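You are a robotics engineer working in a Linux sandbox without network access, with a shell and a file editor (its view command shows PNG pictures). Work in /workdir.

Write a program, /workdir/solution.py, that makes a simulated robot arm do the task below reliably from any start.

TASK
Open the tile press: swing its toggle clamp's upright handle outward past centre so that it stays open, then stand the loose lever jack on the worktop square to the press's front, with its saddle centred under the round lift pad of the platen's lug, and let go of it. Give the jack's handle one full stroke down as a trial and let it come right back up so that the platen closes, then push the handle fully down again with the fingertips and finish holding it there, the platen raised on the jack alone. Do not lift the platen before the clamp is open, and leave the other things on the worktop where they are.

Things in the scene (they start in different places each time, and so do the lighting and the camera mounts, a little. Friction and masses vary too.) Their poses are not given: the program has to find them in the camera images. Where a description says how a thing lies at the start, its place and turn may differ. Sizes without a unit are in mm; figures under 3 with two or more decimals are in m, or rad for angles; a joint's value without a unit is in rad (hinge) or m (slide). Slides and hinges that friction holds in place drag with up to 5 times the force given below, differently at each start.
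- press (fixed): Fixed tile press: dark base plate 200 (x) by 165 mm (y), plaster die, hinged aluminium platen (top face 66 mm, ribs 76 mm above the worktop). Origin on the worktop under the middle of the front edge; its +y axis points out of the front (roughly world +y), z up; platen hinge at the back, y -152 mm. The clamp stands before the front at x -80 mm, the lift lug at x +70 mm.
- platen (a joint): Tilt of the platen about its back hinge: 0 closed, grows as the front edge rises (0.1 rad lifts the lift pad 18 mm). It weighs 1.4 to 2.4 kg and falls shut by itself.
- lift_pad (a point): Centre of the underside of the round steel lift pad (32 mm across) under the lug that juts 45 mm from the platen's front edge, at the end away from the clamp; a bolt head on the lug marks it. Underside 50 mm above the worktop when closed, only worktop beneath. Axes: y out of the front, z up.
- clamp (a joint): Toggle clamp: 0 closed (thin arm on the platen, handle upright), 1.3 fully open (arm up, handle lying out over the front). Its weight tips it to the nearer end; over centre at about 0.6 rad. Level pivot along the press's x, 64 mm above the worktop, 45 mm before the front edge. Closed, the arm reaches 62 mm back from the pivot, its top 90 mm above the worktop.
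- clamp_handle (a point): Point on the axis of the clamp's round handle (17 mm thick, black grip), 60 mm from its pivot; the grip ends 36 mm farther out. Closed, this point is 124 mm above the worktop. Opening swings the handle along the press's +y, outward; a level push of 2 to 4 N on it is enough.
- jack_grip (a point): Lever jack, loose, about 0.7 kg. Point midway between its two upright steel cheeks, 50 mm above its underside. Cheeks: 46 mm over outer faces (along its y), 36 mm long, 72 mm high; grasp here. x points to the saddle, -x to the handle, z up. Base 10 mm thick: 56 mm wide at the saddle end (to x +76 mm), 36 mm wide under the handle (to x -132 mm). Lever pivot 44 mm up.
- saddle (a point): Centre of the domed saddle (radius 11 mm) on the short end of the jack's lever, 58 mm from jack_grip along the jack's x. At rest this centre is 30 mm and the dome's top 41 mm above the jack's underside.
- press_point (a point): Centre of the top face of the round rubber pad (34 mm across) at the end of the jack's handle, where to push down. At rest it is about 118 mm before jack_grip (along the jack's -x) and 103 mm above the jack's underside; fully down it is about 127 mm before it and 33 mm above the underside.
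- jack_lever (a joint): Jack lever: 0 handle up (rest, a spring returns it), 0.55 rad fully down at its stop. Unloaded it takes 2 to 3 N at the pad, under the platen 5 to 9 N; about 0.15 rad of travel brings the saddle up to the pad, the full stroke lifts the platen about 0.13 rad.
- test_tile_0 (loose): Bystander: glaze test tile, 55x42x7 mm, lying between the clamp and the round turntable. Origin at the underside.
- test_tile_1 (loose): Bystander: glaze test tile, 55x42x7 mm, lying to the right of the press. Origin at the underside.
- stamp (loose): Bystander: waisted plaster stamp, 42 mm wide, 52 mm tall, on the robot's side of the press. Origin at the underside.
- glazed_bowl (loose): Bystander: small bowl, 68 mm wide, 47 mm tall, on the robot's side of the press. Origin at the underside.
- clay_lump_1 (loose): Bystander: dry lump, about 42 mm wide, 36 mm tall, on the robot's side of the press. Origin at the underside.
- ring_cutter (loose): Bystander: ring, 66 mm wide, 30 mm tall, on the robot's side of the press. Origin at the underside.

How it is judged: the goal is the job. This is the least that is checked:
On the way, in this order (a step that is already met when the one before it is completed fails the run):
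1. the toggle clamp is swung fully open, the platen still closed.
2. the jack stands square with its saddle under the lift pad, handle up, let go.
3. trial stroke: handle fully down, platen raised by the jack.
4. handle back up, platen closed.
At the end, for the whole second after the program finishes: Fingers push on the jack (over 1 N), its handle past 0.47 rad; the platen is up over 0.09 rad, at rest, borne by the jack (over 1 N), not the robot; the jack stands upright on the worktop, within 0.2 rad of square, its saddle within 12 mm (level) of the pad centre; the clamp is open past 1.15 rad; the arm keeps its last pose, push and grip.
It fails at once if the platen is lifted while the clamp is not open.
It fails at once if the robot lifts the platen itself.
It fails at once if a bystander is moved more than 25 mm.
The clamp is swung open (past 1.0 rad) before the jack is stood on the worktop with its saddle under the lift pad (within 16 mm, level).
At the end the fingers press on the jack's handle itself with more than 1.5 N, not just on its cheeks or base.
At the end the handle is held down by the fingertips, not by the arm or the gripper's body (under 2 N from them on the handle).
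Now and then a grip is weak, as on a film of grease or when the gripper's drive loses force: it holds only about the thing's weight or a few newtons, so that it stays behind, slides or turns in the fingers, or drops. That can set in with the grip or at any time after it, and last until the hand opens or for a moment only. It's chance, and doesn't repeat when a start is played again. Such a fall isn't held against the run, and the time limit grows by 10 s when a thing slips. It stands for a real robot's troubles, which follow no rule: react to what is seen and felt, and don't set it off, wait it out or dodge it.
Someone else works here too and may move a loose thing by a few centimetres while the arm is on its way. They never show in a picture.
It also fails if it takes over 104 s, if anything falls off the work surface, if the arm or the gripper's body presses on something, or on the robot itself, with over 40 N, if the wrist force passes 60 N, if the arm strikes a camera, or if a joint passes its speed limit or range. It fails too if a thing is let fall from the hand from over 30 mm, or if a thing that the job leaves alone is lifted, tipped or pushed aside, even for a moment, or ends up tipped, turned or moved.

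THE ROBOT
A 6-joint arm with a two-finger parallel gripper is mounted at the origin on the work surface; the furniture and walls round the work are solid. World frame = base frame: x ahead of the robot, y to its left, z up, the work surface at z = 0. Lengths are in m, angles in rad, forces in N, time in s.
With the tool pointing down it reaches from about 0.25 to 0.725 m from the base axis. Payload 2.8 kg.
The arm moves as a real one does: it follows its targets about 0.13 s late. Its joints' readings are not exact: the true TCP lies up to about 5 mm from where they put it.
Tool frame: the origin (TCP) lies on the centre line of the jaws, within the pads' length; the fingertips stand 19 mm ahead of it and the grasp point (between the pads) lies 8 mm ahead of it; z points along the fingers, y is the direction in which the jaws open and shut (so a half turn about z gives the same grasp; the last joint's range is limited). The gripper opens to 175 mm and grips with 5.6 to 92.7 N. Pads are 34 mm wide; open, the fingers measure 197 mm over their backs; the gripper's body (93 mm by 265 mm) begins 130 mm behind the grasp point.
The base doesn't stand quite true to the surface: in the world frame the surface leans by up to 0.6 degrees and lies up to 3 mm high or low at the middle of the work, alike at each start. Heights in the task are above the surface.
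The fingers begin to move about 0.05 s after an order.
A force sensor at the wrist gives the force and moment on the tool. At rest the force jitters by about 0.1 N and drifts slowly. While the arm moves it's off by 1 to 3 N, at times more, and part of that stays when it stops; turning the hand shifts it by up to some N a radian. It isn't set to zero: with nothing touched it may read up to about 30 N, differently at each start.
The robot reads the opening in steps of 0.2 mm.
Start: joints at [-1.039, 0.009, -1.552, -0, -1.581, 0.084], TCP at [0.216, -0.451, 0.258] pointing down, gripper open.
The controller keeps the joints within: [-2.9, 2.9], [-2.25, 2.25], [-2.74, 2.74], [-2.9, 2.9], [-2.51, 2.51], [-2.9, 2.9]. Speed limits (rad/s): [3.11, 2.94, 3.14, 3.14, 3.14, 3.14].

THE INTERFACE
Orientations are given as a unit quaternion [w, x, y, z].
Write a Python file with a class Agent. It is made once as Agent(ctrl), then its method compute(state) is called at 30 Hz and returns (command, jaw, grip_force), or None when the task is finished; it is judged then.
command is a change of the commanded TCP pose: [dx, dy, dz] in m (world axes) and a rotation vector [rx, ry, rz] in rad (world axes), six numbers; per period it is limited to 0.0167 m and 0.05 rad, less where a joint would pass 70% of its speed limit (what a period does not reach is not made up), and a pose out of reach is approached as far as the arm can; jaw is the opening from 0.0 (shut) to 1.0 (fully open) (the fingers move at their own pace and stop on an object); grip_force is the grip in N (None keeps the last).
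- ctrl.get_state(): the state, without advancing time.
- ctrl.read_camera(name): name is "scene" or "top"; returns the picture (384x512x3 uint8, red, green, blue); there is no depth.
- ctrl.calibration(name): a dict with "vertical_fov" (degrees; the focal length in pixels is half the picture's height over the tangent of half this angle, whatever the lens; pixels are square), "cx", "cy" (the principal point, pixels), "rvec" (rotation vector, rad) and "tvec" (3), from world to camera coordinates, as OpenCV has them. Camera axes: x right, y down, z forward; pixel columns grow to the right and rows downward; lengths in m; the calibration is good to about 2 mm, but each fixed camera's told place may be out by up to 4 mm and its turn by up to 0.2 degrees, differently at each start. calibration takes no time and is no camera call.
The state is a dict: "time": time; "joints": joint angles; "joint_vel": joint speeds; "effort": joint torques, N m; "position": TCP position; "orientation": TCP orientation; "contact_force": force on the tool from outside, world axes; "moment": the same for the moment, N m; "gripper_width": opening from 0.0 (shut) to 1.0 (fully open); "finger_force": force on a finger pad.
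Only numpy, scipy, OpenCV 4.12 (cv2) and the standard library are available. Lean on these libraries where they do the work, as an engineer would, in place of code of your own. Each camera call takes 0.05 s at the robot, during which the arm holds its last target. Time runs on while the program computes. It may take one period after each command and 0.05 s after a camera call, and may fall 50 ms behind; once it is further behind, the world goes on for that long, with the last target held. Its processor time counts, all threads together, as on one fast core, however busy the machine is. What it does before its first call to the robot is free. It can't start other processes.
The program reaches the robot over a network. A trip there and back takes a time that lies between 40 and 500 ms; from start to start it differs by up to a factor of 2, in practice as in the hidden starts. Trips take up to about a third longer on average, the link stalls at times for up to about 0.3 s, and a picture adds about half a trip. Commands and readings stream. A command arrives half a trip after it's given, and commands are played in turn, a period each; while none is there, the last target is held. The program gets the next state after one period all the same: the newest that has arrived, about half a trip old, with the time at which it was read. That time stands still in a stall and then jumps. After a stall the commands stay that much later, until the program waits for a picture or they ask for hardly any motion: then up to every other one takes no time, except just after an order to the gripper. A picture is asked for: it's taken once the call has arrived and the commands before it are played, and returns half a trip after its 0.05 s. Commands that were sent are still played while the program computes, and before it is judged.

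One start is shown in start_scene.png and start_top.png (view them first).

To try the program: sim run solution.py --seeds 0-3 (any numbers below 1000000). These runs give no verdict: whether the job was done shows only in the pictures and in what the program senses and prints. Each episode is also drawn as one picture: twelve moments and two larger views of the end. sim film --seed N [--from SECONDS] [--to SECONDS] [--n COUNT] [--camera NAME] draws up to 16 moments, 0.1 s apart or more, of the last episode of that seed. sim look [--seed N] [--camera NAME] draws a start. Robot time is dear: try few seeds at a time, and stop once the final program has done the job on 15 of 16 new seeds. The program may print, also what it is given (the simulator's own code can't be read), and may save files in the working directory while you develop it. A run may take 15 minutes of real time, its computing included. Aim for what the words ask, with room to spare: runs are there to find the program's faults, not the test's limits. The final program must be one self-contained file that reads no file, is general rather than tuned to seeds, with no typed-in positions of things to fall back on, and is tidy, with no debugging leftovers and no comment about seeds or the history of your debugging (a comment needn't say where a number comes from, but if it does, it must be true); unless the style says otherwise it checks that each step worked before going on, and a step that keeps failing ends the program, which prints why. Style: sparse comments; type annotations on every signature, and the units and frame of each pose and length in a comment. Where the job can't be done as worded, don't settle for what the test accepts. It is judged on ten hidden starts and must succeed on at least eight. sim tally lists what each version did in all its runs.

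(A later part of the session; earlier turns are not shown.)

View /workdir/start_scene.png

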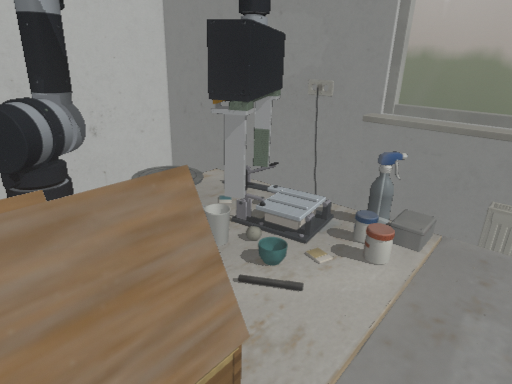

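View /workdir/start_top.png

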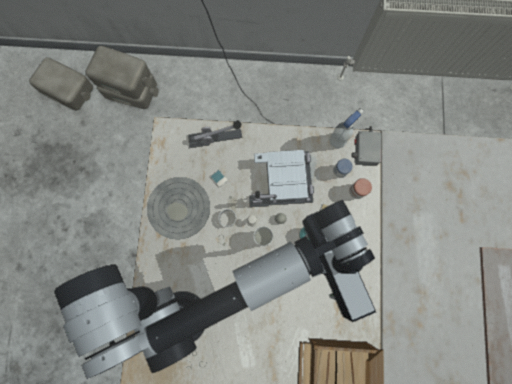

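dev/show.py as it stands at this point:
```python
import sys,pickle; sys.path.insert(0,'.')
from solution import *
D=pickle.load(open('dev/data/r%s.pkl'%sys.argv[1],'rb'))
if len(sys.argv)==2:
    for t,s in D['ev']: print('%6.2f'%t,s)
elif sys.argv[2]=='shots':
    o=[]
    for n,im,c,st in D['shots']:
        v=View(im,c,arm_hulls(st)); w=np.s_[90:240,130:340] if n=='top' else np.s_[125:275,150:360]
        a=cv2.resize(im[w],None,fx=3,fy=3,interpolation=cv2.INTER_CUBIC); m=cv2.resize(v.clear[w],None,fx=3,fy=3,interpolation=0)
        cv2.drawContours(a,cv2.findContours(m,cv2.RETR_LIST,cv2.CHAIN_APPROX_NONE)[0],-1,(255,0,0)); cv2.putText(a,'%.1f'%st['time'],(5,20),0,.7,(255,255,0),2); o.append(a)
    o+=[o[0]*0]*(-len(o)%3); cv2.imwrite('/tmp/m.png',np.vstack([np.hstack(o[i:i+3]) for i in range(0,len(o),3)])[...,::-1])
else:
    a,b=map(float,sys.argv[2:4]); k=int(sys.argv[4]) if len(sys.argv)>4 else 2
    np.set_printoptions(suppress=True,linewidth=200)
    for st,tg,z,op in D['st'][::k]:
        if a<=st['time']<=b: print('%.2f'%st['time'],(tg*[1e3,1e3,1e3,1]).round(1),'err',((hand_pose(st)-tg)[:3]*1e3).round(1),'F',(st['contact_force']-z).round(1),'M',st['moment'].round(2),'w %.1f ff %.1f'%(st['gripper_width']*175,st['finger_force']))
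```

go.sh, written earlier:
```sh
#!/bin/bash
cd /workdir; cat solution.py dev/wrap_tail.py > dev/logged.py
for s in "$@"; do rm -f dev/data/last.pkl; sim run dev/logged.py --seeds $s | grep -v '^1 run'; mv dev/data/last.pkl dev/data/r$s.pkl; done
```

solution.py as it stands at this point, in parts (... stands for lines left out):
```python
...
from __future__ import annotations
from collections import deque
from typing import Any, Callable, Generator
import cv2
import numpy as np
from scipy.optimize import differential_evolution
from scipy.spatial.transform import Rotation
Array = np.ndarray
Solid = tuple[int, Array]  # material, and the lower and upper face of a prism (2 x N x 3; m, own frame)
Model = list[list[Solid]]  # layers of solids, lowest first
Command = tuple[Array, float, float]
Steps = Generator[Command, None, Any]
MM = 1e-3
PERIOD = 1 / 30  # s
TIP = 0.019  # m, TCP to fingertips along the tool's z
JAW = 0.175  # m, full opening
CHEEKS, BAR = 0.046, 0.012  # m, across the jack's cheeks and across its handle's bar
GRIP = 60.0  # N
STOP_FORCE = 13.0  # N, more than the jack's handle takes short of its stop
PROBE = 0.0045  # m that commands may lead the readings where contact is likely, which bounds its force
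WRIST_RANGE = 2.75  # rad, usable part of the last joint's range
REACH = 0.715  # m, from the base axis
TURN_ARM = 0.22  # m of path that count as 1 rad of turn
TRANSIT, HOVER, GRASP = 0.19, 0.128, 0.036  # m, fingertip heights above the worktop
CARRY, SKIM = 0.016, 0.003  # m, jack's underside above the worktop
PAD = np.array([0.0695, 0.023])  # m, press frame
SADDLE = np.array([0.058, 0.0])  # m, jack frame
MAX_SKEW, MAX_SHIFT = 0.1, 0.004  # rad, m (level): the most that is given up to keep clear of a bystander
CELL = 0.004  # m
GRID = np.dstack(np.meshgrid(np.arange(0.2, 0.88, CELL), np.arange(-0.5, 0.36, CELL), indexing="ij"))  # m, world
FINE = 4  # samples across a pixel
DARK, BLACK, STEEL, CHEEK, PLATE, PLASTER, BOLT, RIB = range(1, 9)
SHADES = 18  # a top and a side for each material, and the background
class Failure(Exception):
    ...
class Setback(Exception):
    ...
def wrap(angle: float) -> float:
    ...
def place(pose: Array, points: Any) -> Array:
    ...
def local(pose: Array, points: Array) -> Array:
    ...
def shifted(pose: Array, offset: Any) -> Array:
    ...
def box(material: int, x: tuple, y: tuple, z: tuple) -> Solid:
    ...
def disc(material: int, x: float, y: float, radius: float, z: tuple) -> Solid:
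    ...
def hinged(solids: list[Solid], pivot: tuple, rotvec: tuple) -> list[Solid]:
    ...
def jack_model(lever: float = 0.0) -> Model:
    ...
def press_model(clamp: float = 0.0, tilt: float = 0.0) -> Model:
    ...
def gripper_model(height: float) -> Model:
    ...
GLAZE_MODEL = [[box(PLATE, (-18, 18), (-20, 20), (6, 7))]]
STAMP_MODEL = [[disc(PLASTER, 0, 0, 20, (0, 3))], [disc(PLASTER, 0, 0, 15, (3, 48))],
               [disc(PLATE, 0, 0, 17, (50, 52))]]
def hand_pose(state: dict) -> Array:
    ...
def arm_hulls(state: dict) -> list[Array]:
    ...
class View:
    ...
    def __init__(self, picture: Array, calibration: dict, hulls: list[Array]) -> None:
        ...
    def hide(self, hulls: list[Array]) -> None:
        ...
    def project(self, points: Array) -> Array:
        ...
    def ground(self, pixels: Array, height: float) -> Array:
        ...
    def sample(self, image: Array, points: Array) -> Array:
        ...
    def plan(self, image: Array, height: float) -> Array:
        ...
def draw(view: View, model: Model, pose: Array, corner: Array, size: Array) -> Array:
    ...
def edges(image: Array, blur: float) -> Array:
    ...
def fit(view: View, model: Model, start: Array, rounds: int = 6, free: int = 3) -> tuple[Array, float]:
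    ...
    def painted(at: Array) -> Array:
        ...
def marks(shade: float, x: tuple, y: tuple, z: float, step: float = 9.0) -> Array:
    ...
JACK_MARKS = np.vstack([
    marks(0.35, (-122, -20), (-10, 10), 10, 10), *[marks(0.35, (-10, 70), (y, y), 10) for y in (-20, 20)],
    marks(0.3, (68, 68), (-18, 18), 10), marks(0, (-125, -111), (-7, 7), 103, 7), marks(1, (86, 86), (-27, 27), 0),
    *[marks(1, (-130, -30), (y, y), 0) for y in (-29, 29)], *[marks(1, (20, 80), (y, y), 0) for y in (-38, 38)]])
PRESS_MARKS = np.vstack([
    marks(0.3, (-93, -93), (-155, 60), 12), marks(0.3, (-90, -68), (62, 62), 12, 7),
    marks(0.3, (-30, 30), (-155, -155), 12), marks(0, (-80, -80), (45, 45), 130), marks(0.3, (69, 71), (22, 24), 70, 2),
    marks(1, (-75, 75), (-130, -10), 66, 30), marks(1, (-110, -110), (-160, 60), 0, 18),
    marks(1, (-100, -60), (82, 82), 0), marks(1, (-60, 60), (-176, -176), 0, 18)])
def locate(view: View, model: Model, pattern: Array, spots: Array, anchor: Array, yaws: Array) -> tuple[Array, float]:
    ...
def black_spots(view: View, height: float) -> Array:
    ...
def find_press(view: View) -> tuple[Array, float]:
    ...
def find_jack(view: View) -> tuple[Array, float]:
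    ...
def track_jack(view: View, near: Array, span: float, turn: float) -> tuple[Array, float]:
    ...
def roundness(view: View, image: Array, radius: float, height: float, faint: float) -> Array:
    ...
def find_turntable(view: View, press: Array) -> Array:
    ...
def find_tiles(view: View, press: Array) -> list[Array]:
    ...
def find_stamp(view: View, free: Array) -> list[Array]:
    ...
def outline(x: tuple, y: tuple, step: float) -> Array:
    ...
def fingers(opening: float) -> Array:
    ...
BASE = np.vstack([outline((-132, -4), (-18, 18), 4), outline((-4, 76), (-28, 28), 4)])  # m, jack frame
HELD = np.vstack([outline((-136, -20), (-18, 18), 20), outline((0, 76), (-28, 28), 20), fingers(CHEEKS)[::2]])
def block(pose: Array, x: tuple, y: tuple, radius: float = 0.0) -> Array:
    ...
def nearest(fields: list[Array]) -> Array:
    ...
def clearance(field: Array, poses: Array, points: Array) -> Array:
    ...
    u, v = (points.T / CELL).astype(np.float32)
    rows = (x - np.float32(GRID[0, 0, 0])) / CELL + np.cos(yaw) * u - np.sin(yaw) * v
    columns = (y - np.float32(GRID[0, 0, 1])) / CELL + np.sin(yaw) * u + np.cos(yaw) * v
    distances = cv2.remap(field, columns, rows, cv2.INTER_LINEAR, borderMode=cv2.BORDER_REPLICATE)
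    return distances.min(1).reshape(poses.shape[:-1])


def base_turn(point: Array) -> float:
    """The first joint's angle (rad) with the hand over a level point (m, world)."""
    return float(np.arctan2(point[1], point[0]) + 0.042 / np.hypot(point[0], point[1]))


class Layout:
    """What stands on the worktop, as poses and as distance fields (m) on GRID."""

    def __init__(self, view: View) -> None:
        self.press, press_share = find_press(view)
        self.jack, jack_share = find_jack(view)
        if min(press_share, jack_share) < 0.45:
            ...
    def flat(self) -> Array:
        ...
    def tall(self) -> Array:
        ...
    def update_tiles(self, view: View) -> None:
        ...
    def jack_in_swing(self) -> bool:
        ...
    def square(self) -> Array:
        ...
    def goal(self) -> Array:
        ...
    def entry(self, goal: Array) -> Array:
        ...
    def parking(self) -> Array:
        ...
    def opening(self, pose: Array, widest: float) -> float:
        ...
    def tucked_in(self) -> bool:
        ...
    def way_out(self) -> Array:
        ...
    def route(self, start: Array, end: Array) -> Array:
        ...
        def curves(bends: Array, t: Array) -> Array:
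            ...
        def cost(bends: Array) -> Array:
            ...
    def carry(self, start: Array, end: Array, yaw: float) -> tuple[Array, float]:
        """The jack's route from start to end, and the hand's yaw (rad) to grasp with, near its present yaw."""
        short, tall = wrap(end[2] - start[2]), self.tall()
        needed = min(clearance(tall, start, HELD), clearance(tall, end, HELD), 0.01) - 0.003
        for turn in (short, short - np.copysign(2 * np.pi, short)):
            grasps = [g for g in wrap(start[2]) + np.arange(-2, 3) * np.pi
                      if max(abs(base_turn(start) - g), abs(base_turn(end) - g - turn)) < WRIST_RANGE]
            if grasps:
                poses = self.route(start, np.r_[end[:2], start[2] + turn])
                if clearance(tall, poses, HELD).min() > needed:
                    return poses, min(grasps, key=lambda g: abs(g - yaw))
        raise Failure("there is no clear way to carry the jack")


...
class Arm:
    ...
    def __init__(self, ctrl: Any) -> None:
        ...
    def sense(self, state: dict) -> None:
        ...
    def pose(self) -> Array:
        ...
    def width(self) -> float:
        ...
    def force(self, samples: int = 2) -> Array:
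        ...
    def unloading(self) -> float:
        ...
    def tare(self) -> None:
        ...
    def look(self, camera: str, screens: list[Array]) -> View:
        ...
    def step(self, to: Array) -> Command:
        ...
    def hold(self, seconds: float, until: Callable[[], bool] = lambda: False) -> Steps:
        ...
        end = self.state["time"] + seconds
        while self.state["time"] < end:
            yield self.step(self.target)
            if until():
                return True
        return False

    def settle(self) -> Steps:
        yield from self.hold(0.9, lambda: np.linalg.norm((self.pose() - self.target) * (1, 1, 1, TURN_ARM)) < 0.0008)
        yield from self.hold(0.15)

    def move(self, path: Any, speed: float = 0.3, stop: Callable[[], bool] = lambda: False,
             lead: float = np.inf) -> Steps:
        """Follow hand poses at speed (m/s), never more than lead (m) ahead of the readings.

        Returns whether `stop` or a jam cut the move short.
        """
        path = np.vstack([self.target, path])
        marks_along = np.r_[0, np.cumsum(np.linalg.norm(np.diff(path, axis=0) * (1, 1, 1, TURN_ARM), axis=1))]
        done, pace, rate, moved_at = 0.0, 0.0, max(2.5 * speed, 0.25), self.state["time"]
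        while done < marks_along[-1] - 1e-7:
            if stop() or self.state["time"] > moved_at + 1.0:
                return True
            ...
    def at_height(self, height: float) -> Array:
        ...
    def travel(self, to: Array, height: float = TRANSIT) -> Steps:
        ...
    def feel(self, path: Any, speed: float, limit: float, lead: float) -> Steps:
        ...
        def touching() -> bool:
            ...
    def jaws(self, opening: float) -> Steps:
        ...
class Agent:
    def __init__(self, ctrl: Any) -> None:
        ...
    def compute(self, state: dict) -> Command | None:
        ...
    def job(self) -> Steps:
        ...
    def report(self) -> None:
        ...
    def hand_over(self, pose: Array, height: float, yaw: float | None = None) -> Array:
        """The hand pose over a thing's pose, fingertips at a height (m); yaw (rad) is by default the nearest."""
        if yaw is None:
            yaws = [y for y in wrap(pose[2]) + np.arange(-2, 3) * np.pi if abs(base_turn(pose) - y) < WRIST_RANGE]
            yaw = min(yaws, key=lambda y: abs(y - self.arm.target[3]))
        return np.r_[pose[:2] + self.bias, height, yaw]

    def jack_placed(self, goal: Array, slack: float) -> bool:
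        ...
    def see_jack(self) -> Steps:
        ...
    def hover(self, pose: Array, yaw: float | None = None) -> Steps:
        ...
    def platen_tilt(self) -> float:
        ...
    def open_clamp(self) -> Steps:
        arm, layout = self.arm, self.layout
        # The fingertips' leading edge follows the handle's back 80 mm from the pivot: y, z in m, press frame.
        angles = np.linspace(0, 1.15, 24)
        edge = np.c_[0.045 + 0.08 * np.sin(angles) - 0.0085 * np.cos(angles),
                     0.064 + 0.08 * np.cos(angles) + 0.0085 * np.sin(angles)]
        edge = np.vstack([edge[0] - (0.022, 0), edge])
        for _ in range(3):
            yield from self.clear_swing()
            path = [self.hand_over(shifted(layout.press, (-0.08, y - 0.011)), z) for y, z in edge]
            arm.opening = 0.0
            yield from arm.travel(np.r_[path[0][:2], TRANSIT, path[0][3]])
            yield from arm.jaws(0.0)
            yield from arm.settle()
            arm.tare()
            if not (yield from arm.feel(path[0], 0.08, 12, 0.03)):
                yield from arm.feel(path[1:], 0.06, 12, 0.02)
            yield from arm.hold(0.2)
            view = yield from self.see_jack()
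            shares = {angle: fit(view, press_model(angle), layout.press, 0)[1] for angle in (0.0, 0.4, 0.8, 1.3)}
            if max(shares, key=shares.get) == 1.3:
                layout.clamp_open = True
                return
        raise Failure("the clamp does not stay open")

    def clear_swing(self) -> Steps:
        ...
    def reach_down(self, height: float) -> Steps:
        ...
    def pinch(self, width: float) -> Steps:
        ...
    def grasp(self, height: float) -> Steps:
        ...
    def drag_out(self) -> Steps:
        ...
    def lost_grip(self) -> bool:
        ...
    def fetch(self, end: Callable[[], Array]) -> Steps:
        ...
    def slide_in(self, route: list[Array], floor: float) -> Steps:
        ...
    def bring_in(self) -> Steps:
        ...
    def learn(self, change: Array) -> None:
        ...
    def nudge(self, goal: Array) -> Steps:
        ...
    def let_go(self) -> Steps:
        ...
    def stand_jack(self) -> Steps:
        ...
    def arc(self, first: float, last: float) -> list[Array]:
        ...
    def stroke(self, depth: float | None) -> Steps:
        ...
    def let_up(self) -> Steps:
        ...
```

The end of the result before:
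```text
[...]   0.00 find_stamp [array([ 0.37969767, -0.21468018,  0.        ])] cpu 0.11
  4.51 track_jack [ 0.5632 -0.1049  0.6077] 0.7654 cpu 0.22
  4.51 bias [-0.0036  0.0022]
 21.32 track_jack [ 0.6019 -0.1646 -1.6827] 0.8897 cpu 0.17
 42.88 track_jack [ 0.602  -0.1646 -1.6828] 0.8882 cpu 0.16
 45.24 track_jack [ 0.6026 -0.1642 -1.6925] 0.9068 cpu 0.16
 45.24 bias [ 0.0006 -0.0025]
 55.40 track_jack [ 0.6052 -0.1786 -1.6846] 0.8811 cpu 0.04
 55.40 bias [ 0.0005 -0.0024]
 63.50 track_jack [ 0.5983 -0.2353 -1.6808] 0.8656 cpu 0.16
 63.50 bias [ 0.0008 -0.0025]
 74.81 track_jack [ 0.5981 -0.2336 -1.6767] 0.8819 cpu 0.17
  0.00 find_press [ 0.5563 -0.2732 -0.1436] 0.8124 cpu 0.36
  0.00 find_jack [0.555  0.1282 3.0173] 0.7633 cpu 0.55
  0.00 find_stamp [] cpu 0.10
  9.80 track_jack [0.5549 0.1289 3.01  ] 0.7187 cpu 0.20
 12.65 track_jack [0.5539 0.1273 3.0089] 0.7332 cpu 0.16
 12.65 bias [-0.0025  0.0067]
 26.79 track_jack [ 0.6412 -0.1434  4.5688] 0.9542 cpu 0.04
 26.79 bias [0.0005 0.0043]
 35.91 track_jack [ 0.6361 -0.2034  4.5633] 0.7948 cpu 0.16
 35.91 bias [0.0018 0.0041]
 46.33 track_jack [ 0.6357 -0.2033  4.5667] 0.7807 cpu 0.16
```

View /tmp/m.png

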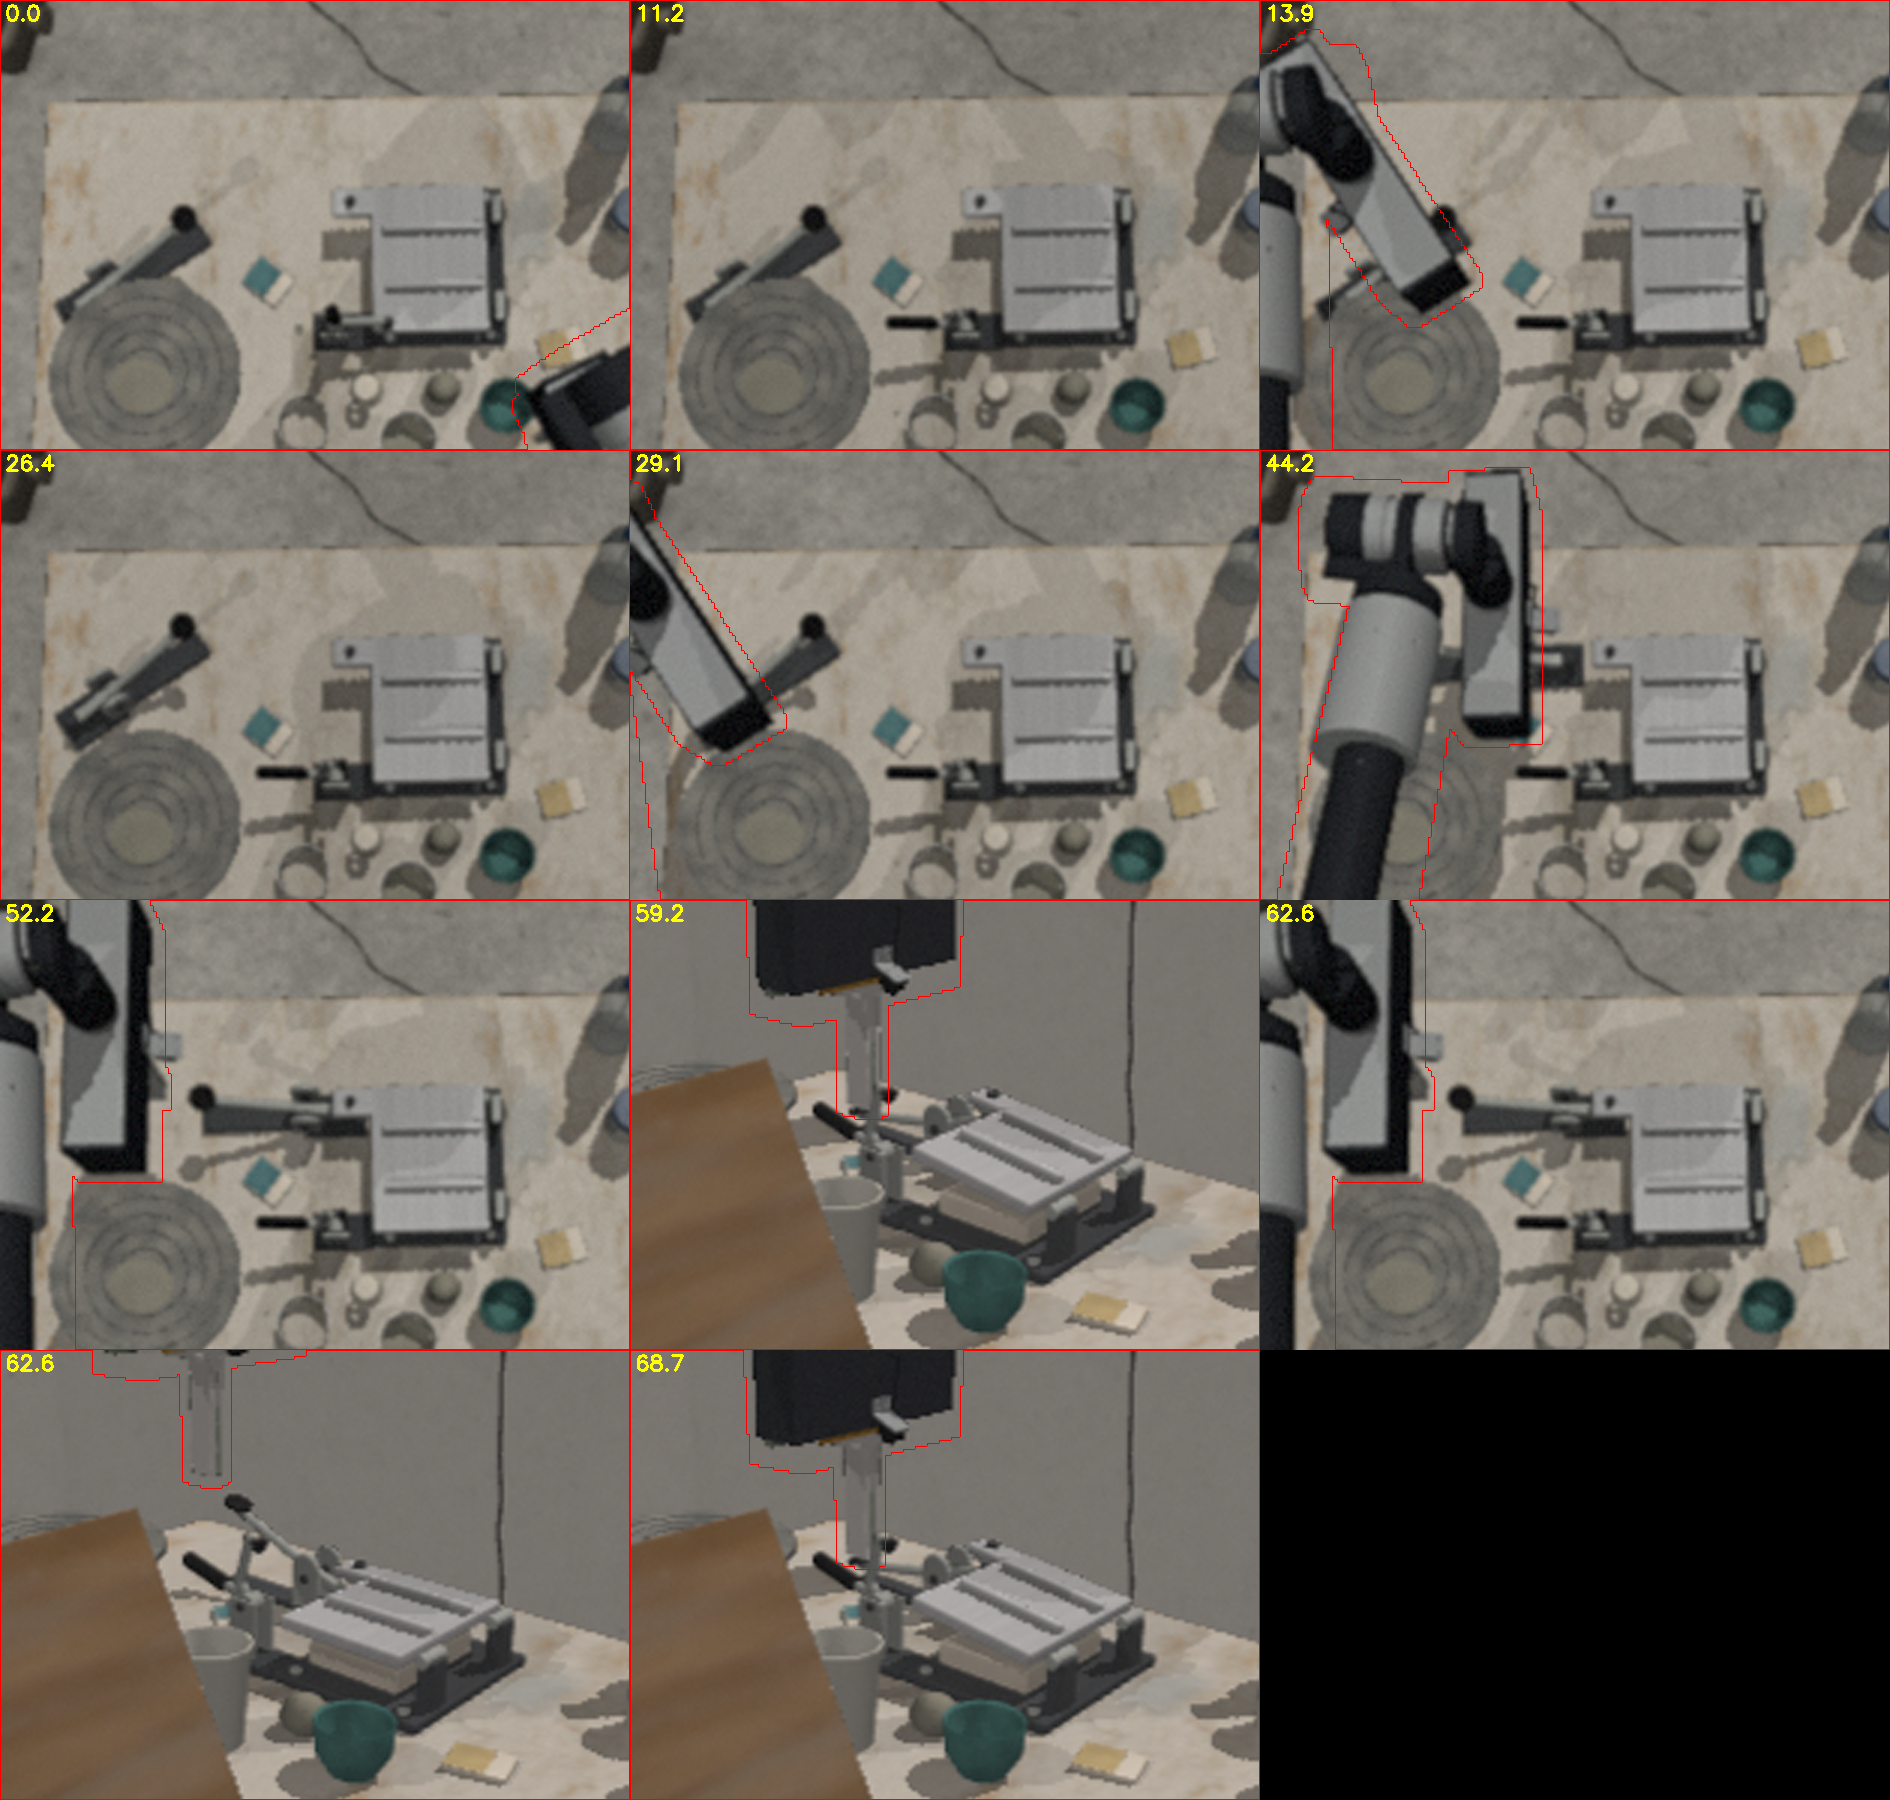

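```bash
cd /workdir; python3 dev/show.py 47 | grep -v 'goal\|carry' | sed -n 4,45p; sim film --seed 47 --from 18 --to 44 --n 16 --camera scene
```

```text
  0.00 > open_clamp
  0.00 > clear_swing
  0.00 > fetch
  0.00 > hover
  4.51 track_jack [ 0.5632 -0.1049  0.6077] 0.7654 cpu 0.22
  4.51 bias [-0.0036  0.0022]
  5.15 < hover True [ 0.5577 -0.1028  0.128   0.6134] F [-14.2   2.6   5.1]
  5.15 > grasp
  5.15 > reach_down
  9.49 < reach_down  [ 0.5577 -0.1028  0.036   0.6134] F [ 0.2  0.  -0. ]
  9.49 > pinch
 10.25 < pinch  [ 0.5577 -0.1028  0.036   0.6134] F [-1.4  1.1  2.4]
 11.19 < grasp  [ 0.5577 -0.1028  0.052   0.6134] F [-0.1 -0.1 -0.1]
 18.15 < fetch  [ 0.6031 -0.1623  0.0363 -1.6845] F [-1.8 -1.4 12.8]
 18.15 > let_go
 19.39 < let_go  [ 0.6031 -0.1623  0.128  -1.6845] F [-0.9  1.6  8.2]
 19.39 > see_jack
 21.32 track_jack [ 0.6019 -0.1646 -1.6827] 0.8897 cpu 0.17
 21.32 < see_jack  [ 0.603  -0.0222  0.19   -1.6846] F [-0.   0.   7.6]
 21.32 < clear_swing  [ 0.603  -0.0222  0.19   -1.6846] F [-0.   0.   7.6]
 39.67 > see_jack
 42.88 track_jack [ 0.602  -0.1646 -1.6828] 0.8882 cpu 0.16
 42.88 < see_jack  [ 0.5983 -0.0224  0.19   -1.6827] F [-0.2 -0.7  0.2]
 42.88 < open_clamp  [ 0.5983 -0.0224  0.19   -1.6827] F [-0.2 -0.7  0.2]
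 42.88 > stand_jack
 42.88 > bring_in
 42.88 > fetch
 42.88 > hover
 45.24 track_jack [ 0.6026 -0.1642 -1.6925] 0.9068 cpu 0.16
 45.24 bias [ 0.0006 -0.0025]
 45.97 < hover True [ 0.6026 -0.167   0.128  -1.6828] F [-0.1 -0.5  0.2]
 45.97 > grasp
 45.97 > reach_down
 50.25 < reach_down  [ 0.6026 -0.167   0.036  -1.6828] F [ 0.  -0.1 -0.3]
 50.25 > pinch
 51.07 < pinch  [ 0.6026 -0.167   0.036  -1.6828] F [-1.2  0.4  0.8]
 52.01 < grasp  [ 0.6026 -0.167   0.052  -1.6828] F [-0.1  0.  -0.1]
 55.40 < fetch  [ 0.6056 -0.1819  0.036  -1.6845] F [-2.9  0.9 14.6]
 55.40 track_jack [ 0.6052 -0.1786 -1.6846] 0.8811 cpu 0.04
 55.40 bias [ 0.0005 -0.0024]
 56.92 > slide_in
 60.63 < slide_in  [ 0.5991 -0.2373  0.036  -1.6845] F [-0.2  0.  -0. ]
picture: /workdir/pics/part_0_47.png
```

```bash
cd /workdir; python3 dev/show.py 47 21.3 40 12
```

View /workdir/pics/part_0_47.png

```text
22.09 [577.8 -63.4 190.   -1.9] err [23.7 40.1 -0.7] F [0.1 0.3 7.7] M [ 0.22  0.68 -0.15] w 0.5 ff 0.0
22.49 [ 531.2 -139.4  190.    -2.4] err [39.9 66.6 -0.3] F [-0.1  1.7  6.3] M [ 0.15  0.74 -0.05] w 0.5 ff 0.0
22.89 [ 484.6 -215.3  190.    -2.8] err [42.1 69.5  0.1] F [-0.8  1.4  7.5] M [0.19 0.74 0.1 ] w 0.5 ff 0.0
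23.27 [ 443.  -283.2  190.    -3.2] err [39.3 64.5  0.2] F [-2.7  0.4  5.5] M [0.23 0.7  0.24] w 0.5 ff 0.0
23.70 [ 437.7 -291.8  190.    -3.3] err [3.3 6.  0.2] F [-0.4 -1.3  6.8] M [0.13 0.73 0.32] w 0.5 ff 0.0
24.11 [ 437.7 -291.8  190.    -3.3] err [-0.   0.9  0.2] F [0.3 0.7 7.4] M [0.26 0.65 0.33] w 0.5 ff 0.0
24.49 [ 437.7 -291.8  185.8   -3.3] err [-0.1  0.1  4.7] F [-0.2 -0.1  0.4] M [0.25 0.65 0.34] w 0.5 ff 0.0
24.91 [ 437.7 -291.8  156.2   -3.3] err [ 1.1 -0.7 27.1] F [-0.3  0.2  0.5] M [0.26 0.67 0.33] w 0.5 ff 0.0
25.30 [ 437.8 -291.7  144.    -3.2] err [-0.1 -0.1  8.9] F [-0.9 -1.1 -0.4] M [0.25 0.67 0.33] w 0.5 ff 0.0
25.69 [ 437.8 -291.   144.    -3.1] err [-0.  -0.9  0.3] F [ 0.1 -0.3  0.6] M [0.25 0.66 0.33] w 0.5 ff 0.0
26.11 [ 437.9 -290.2  144.    -3. ] err [-0.7 -1.4 -0.4] F [-0.3 -0.8  0. ] M [0.25 0.67 0.31] w 0.5 ff 0.0
26.30 [ 438.  -289.5  144.    -2.9] err [-0.9 -1.9 -0.6] F [-0.5 -0.7 -0.5] M [0.24 0.68 0.3 ] w 0.5 ff 0.0
26.91 [ 438.1 -288.7  144.    -2.8] err [-0.1 -1.1  0.2] F [ 0.5 -1.3 -0.2] M [0.22 0.69 0.27] w 0.5 ff 0.0
27.29 [ 438.2 -288.   144.    -2.7] err [-0.1 -1.1  0.3] F [ 0.1 -0.   0.1] M [0.21 0.71 0.25] w 0.5 ff 0.0
27.71 [ 438.3 -287.2  144.    -2.6] err [-0.1 -1.1  0.3] F [-0.2 -0.4  0.1] M [0.2  0.72 0.22] w 0.5 ff 0.0
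28.11 [ 438.4 -286.5  144.    -2.5] err [-0.1 -1.1  0.3] F [-0.3 -1.   0.2] M [0.18 0.72 0.18] w 0.5 ff 0.0
28.50 [ 438.4 -285.7  144.    -2.4] err [-0.1 -1.1  0.3] F [-0.5 -0.8 -0.1] M [0.19 0.73 0.13] w 0.5 ff 0.0
28.90 [ 438.5 -284.9  144.    -2.3] err [-0.1 -1.1  0.3] F [-0.3 -0.4 -0.3] M [0.16 0.73 0.11] w 0.5 ff 0.0
29.28 [ 438.6 -284.2  144.    -2.2] err [-0.1 -1.2  0.3] F [ 0.1 -0.9  1. ] M [0.16 0.75 0.07] w 0.5 ff 0.0
29.71 [ 438.7 -283.4  144.    -2. ] err [-0.1 -1.1  0.3] F [ 0.1 -1.   0.3] M [0.14 0.74 0.03] w 0.5 ff 0.0
30.10 [ 438.8 -282.7  144.    -1.9] err [-0.1 -1.1  0.3] F [ 0.2 -1.   0. ] M [ 0.12  0.74 -0.01] w 0.5 ff 0.0
30.51 [ 438.9 -281.9  144.    -1.8] err [-0.1 -1.1  0.3] F [-0.5 -1.1  0. ] M [ 0.11  0.76 -0.06] w 0.5 ff 0.0
30.90 [ 439.  -281.1  144.    -1.7] err [-0.1 -1.1  0.3] F [-0.2 -1.4  0.5] M [ 0.11  0.74 -0.08] w 0.5 ff 0.0
31.30 [ 439.  -280.4  144.    -1.6] err [-0.1 -1.1  0.3] F [ 0.1 -1.3  0.5] M [ 0.09  0.74 -0.13] w 0.5 ff 0.0
31.68 [ 439.1 -279.6  144.    -1.5] err [-0.1 -1.2  0.3] F [ 0.1 -1.1 -0.7] M [ 0.07  0.75 -0.16] w 0.5 ff 0.0
32.10 [ 439.2 -278.9  144.    -1.4] err [ 0.2 -1.3  0.4] F [ 0.9 -1.7  0.1] M [-0.18  0.44 -0.23] w 0.5 ff 0.5
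32.51 [ 439.3 -278.1  144.    -1.3] err [ 0.1 -1.2  0.3] F [-0.  -1.5  1.3] M [-0.01  0.73 -0.25] w 0.5 ff 0.1
32.91 [ 439.4 -277.4  144.    -1.2] err [ 0.1 -1.2  0.3] F [ 0.3 -1.6  1. ] M [-0.18  0.72 -0.25] w 0.5 ff 0.4
33.31 [ 439.5 -276.6  144.    -1.1] err [ 0.  -1.2  0.3] F [ 0.5 -1.3  0.1] M [ 0.01  0.75 -0.29] w 0.5 ff 0.1
33.71 [ 439.6 -275.8  144.    -1. ] err [ 0.  -1.2  0.3] F [-0.4 -0.8 -0.1] M [-0.15  0.71 -0.31] w 0.5 ff 0.2
34.11 [ 439.7 -275.1  144.    -0.8] err [ 0.  -1.2  0.3] F [-0.3 -1.1  0.3] M [-0.14  0.71 -0.35] w 0.5 ff 0.2
34.51 [ 439.7 -274.3  144.    -0.7] err [-0.  -1.2  0.3] F [ 0.7 -0.9 -0.3] M [-0.18  0.7  -0.36] w 0.5 ff 0.2
34.90 [ 439.8 -273.6  144.    -0.6] err [-0.2 -1.1  0.3] F [-0.2 -1.3  0.4] M [-0.04  0.67 -0.36] w 0.5 ff 0.1
35.30 [ 439.9 -272.8  144.    -0.5] err [-0.2 -1.1  0.3] F [ 0.2 -1.   0.6] M [-0.    0.65 -0.37] w 0.5 ff 0.0
35.70 [ 440.  -272.   144.    -0.4] err [-0.2 -1.1  0.3] F [ 1.  -2.2  0.1] M [-0.22  0.58 -0.37] w 0.5 ff 0.3
36.09 [ 440.1 -271.3  144.    -0.3] err [-0.2 -1.1  0.3] F [ 0.7 -1.1  0.4] M [-0.22  0.54 -0.37] w 0.5 ff 0.3
36.47 [ 440.2 -270.5  144.    -0.2] err [-0.2 -1.1  0.3] F [ 0.1 -1.6  0.4] M [-0.23  0.49 -0.37] w 0.5 ff 0.3
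36.91 [ 440.9 -263.7  144.4   -0.1] err [-0.9 -7.1 -0.1] F [ 1.  -2.  -0.1] M [-0.23  0.46 -0.36] w 0.5 ff 0.3
37.31 [ 442.5 -250.2  143.6   -0.1] err [ -2.4 -19.7   0.6] F [ 0.5 -1.8  0.3] M [-0.33  0.4  -0.33] w 0.5 ff 0.4
37.70 [ 444.4 -233.6  139.4   -0.1] err [ -2.6 -17.7   4.9] F [ 1.1 -0.1 -0.4] M [-0.07  0.6  -0.33] w 0.5 ff 0.2
38.10 [ 445.4 -225.1  135.6   -0.1] err [ -2.2 -16.9   6.4] F [ 0.  -1.9  0.9] M [-0.14  0.72 -0.32] w 0.5 ff 0.2
38.51 [ 446.7 -213.6  128.4   -0.1] err [ -1.8 -16.7   9.9] F [-0.2 -1.1  0.5] M [-0.06  0.61 -0.33] w 0.5 ff 0.1
38.91 [ 448.  -201.8  117.4   -0.1] err [ -1.6 -13.8  12.7] F [-0.  -0.  -0.8] M [ 0.04  0.58 -0.33] w 0.5 ff 0.0
39.27 [ 448.7 -196.   110.1   -0.1] err [ -1.4 -12.5  14.1] F [ 1.3 -0.6  0.1] M [-0.02  0.57 -0.33] w 0.5 ff 0.0
39.71 [ 449.1 -192.4  106.9   -0.1] err [-0.6 -6.4  7.1] F [ 0.4 -1.   0. ] M [-0.02  0.57 -0.32] w 0.5 ff 0.0
```

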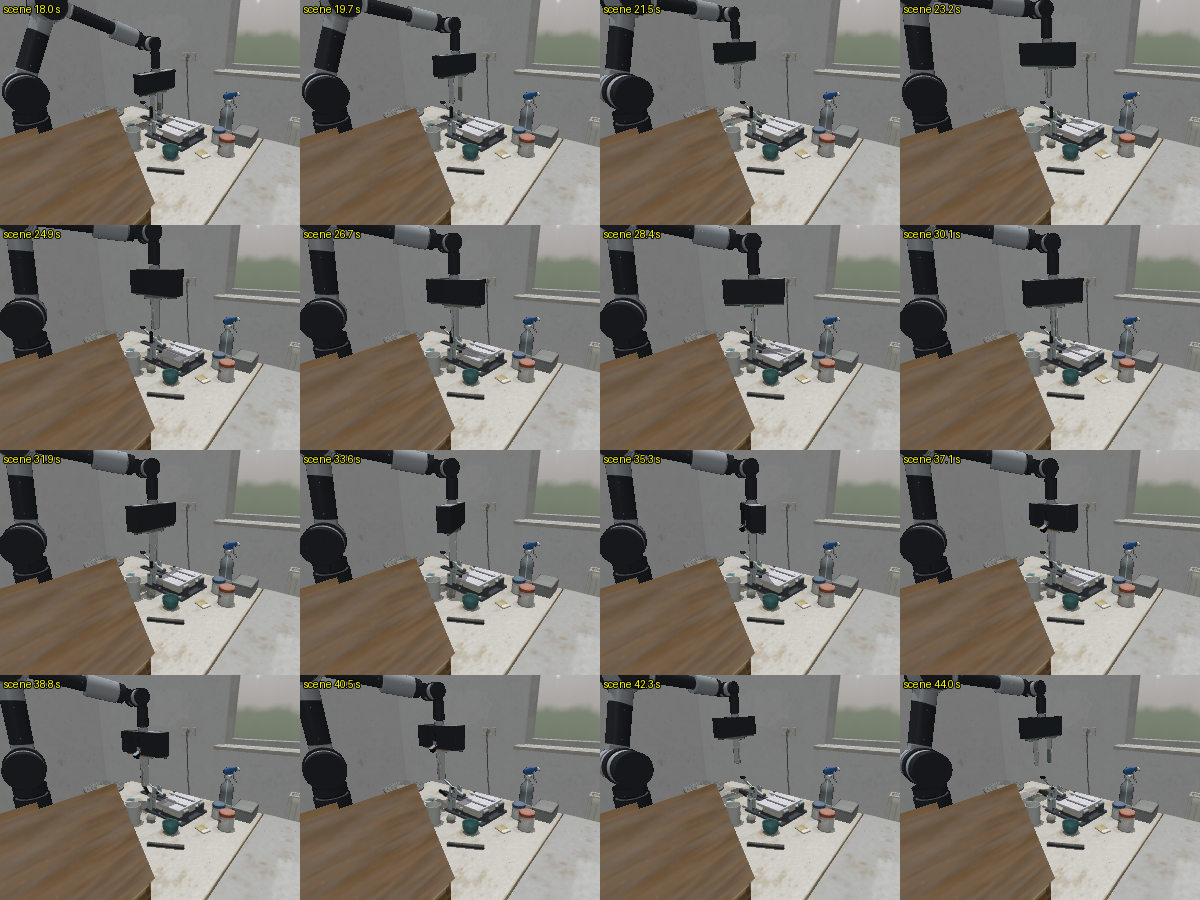

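```bash
cd /workdir; python3 - <<'E'
s=open('solution.py').read()
def rep(a,b):
    global s
    assert s.count(a)==1,(s.count(a),a); s=s.replace(a,b)
rep('''            path = [self.hand_over(shifted(layout.press, (-0.08, y - 0.011)), z) for y, z in edge]
''','''            path = [self.hand_over(shifted(layout.press, (-0.08, y - 0.011)), z, layout.press[2]) for y, z in edge]
''')
a=s.index("        for turn in (short"); b=s.index('        raise Failure("there is no clear')
s=s[:a]+'''        for turn in (short, short - np.copysign(2 * np.pi, short)):
            poses = self.route(start, np.r_[end[:2], start[2] + turn])
            grasps = hand_yaws(poses)
            if grasps and clearance(tall, poses, HELD).min() > needed:
                return poses, min(grasps, key=lambda g: abs(g - yaw))
'''+s[b:]
a=s.index("def base_turn"); b=s.index("class Layout")
s=s[:a]+'''def hand_yaws(poses: Array) -> list[float]:
    """The yaws (rad) in line with the first of poses from which the last joint can follow them all."""
    base = np.arctan2(poses[:, 1], poses[:, 0]) + 0.042 / np.hypot(poses[:, 0], poses[:, 1])  # rad, first joint
    return [yaw for yaw in wrap(poses[0, 2]) + np.arange(-2, 3) * np.pi
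            if np.abs(base - yaw - (poses[:, 2] - poses[0, 2])).max() < WRIST_RANGE]


'''+s[b:]
rep('''            yaws = [y for y in wrap(pose[2]) + np.arange(-2, 3) * np.pi if abs(base_turn(pose) - y) < WRIST_RANGE]
            yaw = min(yaws, key=lambda y: abs(y - self.arm.target[3]))
''','''            yaw = min(hand_yaws(pose[None]), key=lambda y: abs(y - self.arm.target[3]))
''')
a=s.index("    def settle("); b=s.index("    def move(")
s=s[:a]+'''    def settle(self) -> Steps:
        """Wait for the hand to arrive; if it cannot, go on from where it is."""
        def arrived() -> bool:
            error = np.linalg.norm((self.pose() - self.target) * (1, 1, 1, TURN_ARM))
            return bool(error < 0.0008 or error < 0.0025 and np.abs(self.state["joint_vel"]).max() < 0.004)

        if not (yield from self.hold(2.0, arrived)):
            self.target = self.pose()
        yield from self.hold(0.15)

'''+s[b:]
open('solution.py','w').write(s)
E
dev/go.sh 24 37 46 62 23
```

```text
seed 24: ran (56.18 s, 1.93 s of it while the program computed)
  peaks (forces smoothed over 0.04 s; joint_speed as a share of its limit): {'wrist_N': 26.27, 'joint_speed': 0.46}; upsets: ['jack was moved 35 mm at 8.2 s']
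  printed:
    Done: the platen is held up on the jack, which is seen 0.06 rad off square with its saddle 0.7 mm off centre.
    It was stood a little off on purpose, to keep clear of a bystander.
    saddle err mm [0.5 0.6] skew -0.055 bias [ 9.3 -3. ] F [-5.7 -1.  25.8]
seed 24 drawn, picture: /workdir/pics/film_17_24.png
seed 37: ran (11.96 s, 0.98 s of it while the program computed)
  peaks (forces smoothed over 0.04 s; joint_speed as a share of its limit): {'wrist_N': 1.93, 'joint_speed': 0.44}
  printed:
    Stopped: a bystander lies where the jack has to stand; it may not be moved, nor the jack set on it.
    saddle err mm [-79.5  62.2] skew 0.269 bias [0. 0.] F [0.1 0.4 0.2]
seed 37 drawn, picture: /workdir/pics/film_18_37.png
seed 46: ran (41.45 s, 1.9 s of it while the program computed)
  peaks (forces smoothed over 0.04 s; joint_speed as a share of its limit): {'wrist_N': 24.28, 'joint_speed': 0.29}
  printed:
    Stopped: the platen does not close when the handle is let up.
    saddle err mm [-0.2  0.2] skew -0.059 bias [3.4 3.1] F [ 0.  -0.2  0. ]
seed 46 drawn, picture: /workdir/pics/film_19_46.png
seed 62: ran (65.43 s, 2.46 s of it while the program computed)
  peaks (forces smoothed over 0.04 s; joint_speed as a share of its limit): {'wrist_N': 25.69, 'joint_speed': 0.24}; upsets: ['jack was moved 25 mm at 8.6 s']
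  printed:
    Trying again: the jack did not come up.
    Done: the platen is held up on the jack, which is seen 0.00 rad off square with its saddle 0.4 mm off centre.
    saddle err mm [-0.1 -0.4] skew 0.003 bias [9.6 4.8] F [-4.8  1.7 23.4]
seed 62 drawn, picture: /workdir/pics/film_20_62.png
seed 23: ran (65.94 s, 2.41 s of it while the program computed)
  peaks (forces smoothed over 0.04 s; joint_speed as a share of its limit): {'wrist_N': 22.24, 'joint_speed': 0.45}
  printed:
    Trying again: the jack slipped in the fingers or met something.
    Done: the platen is held up on the jack, which is seen 0.01 rad off square with its saddle 0.7 mm off centre.
    saddle err mm [-0.7 -0.2] skew 0.010 bias [3.3 3.7] F [-4.8 -0.9 21.7]
seed 23 drawn, picture: /workdir/pics/film_21_23.png
```

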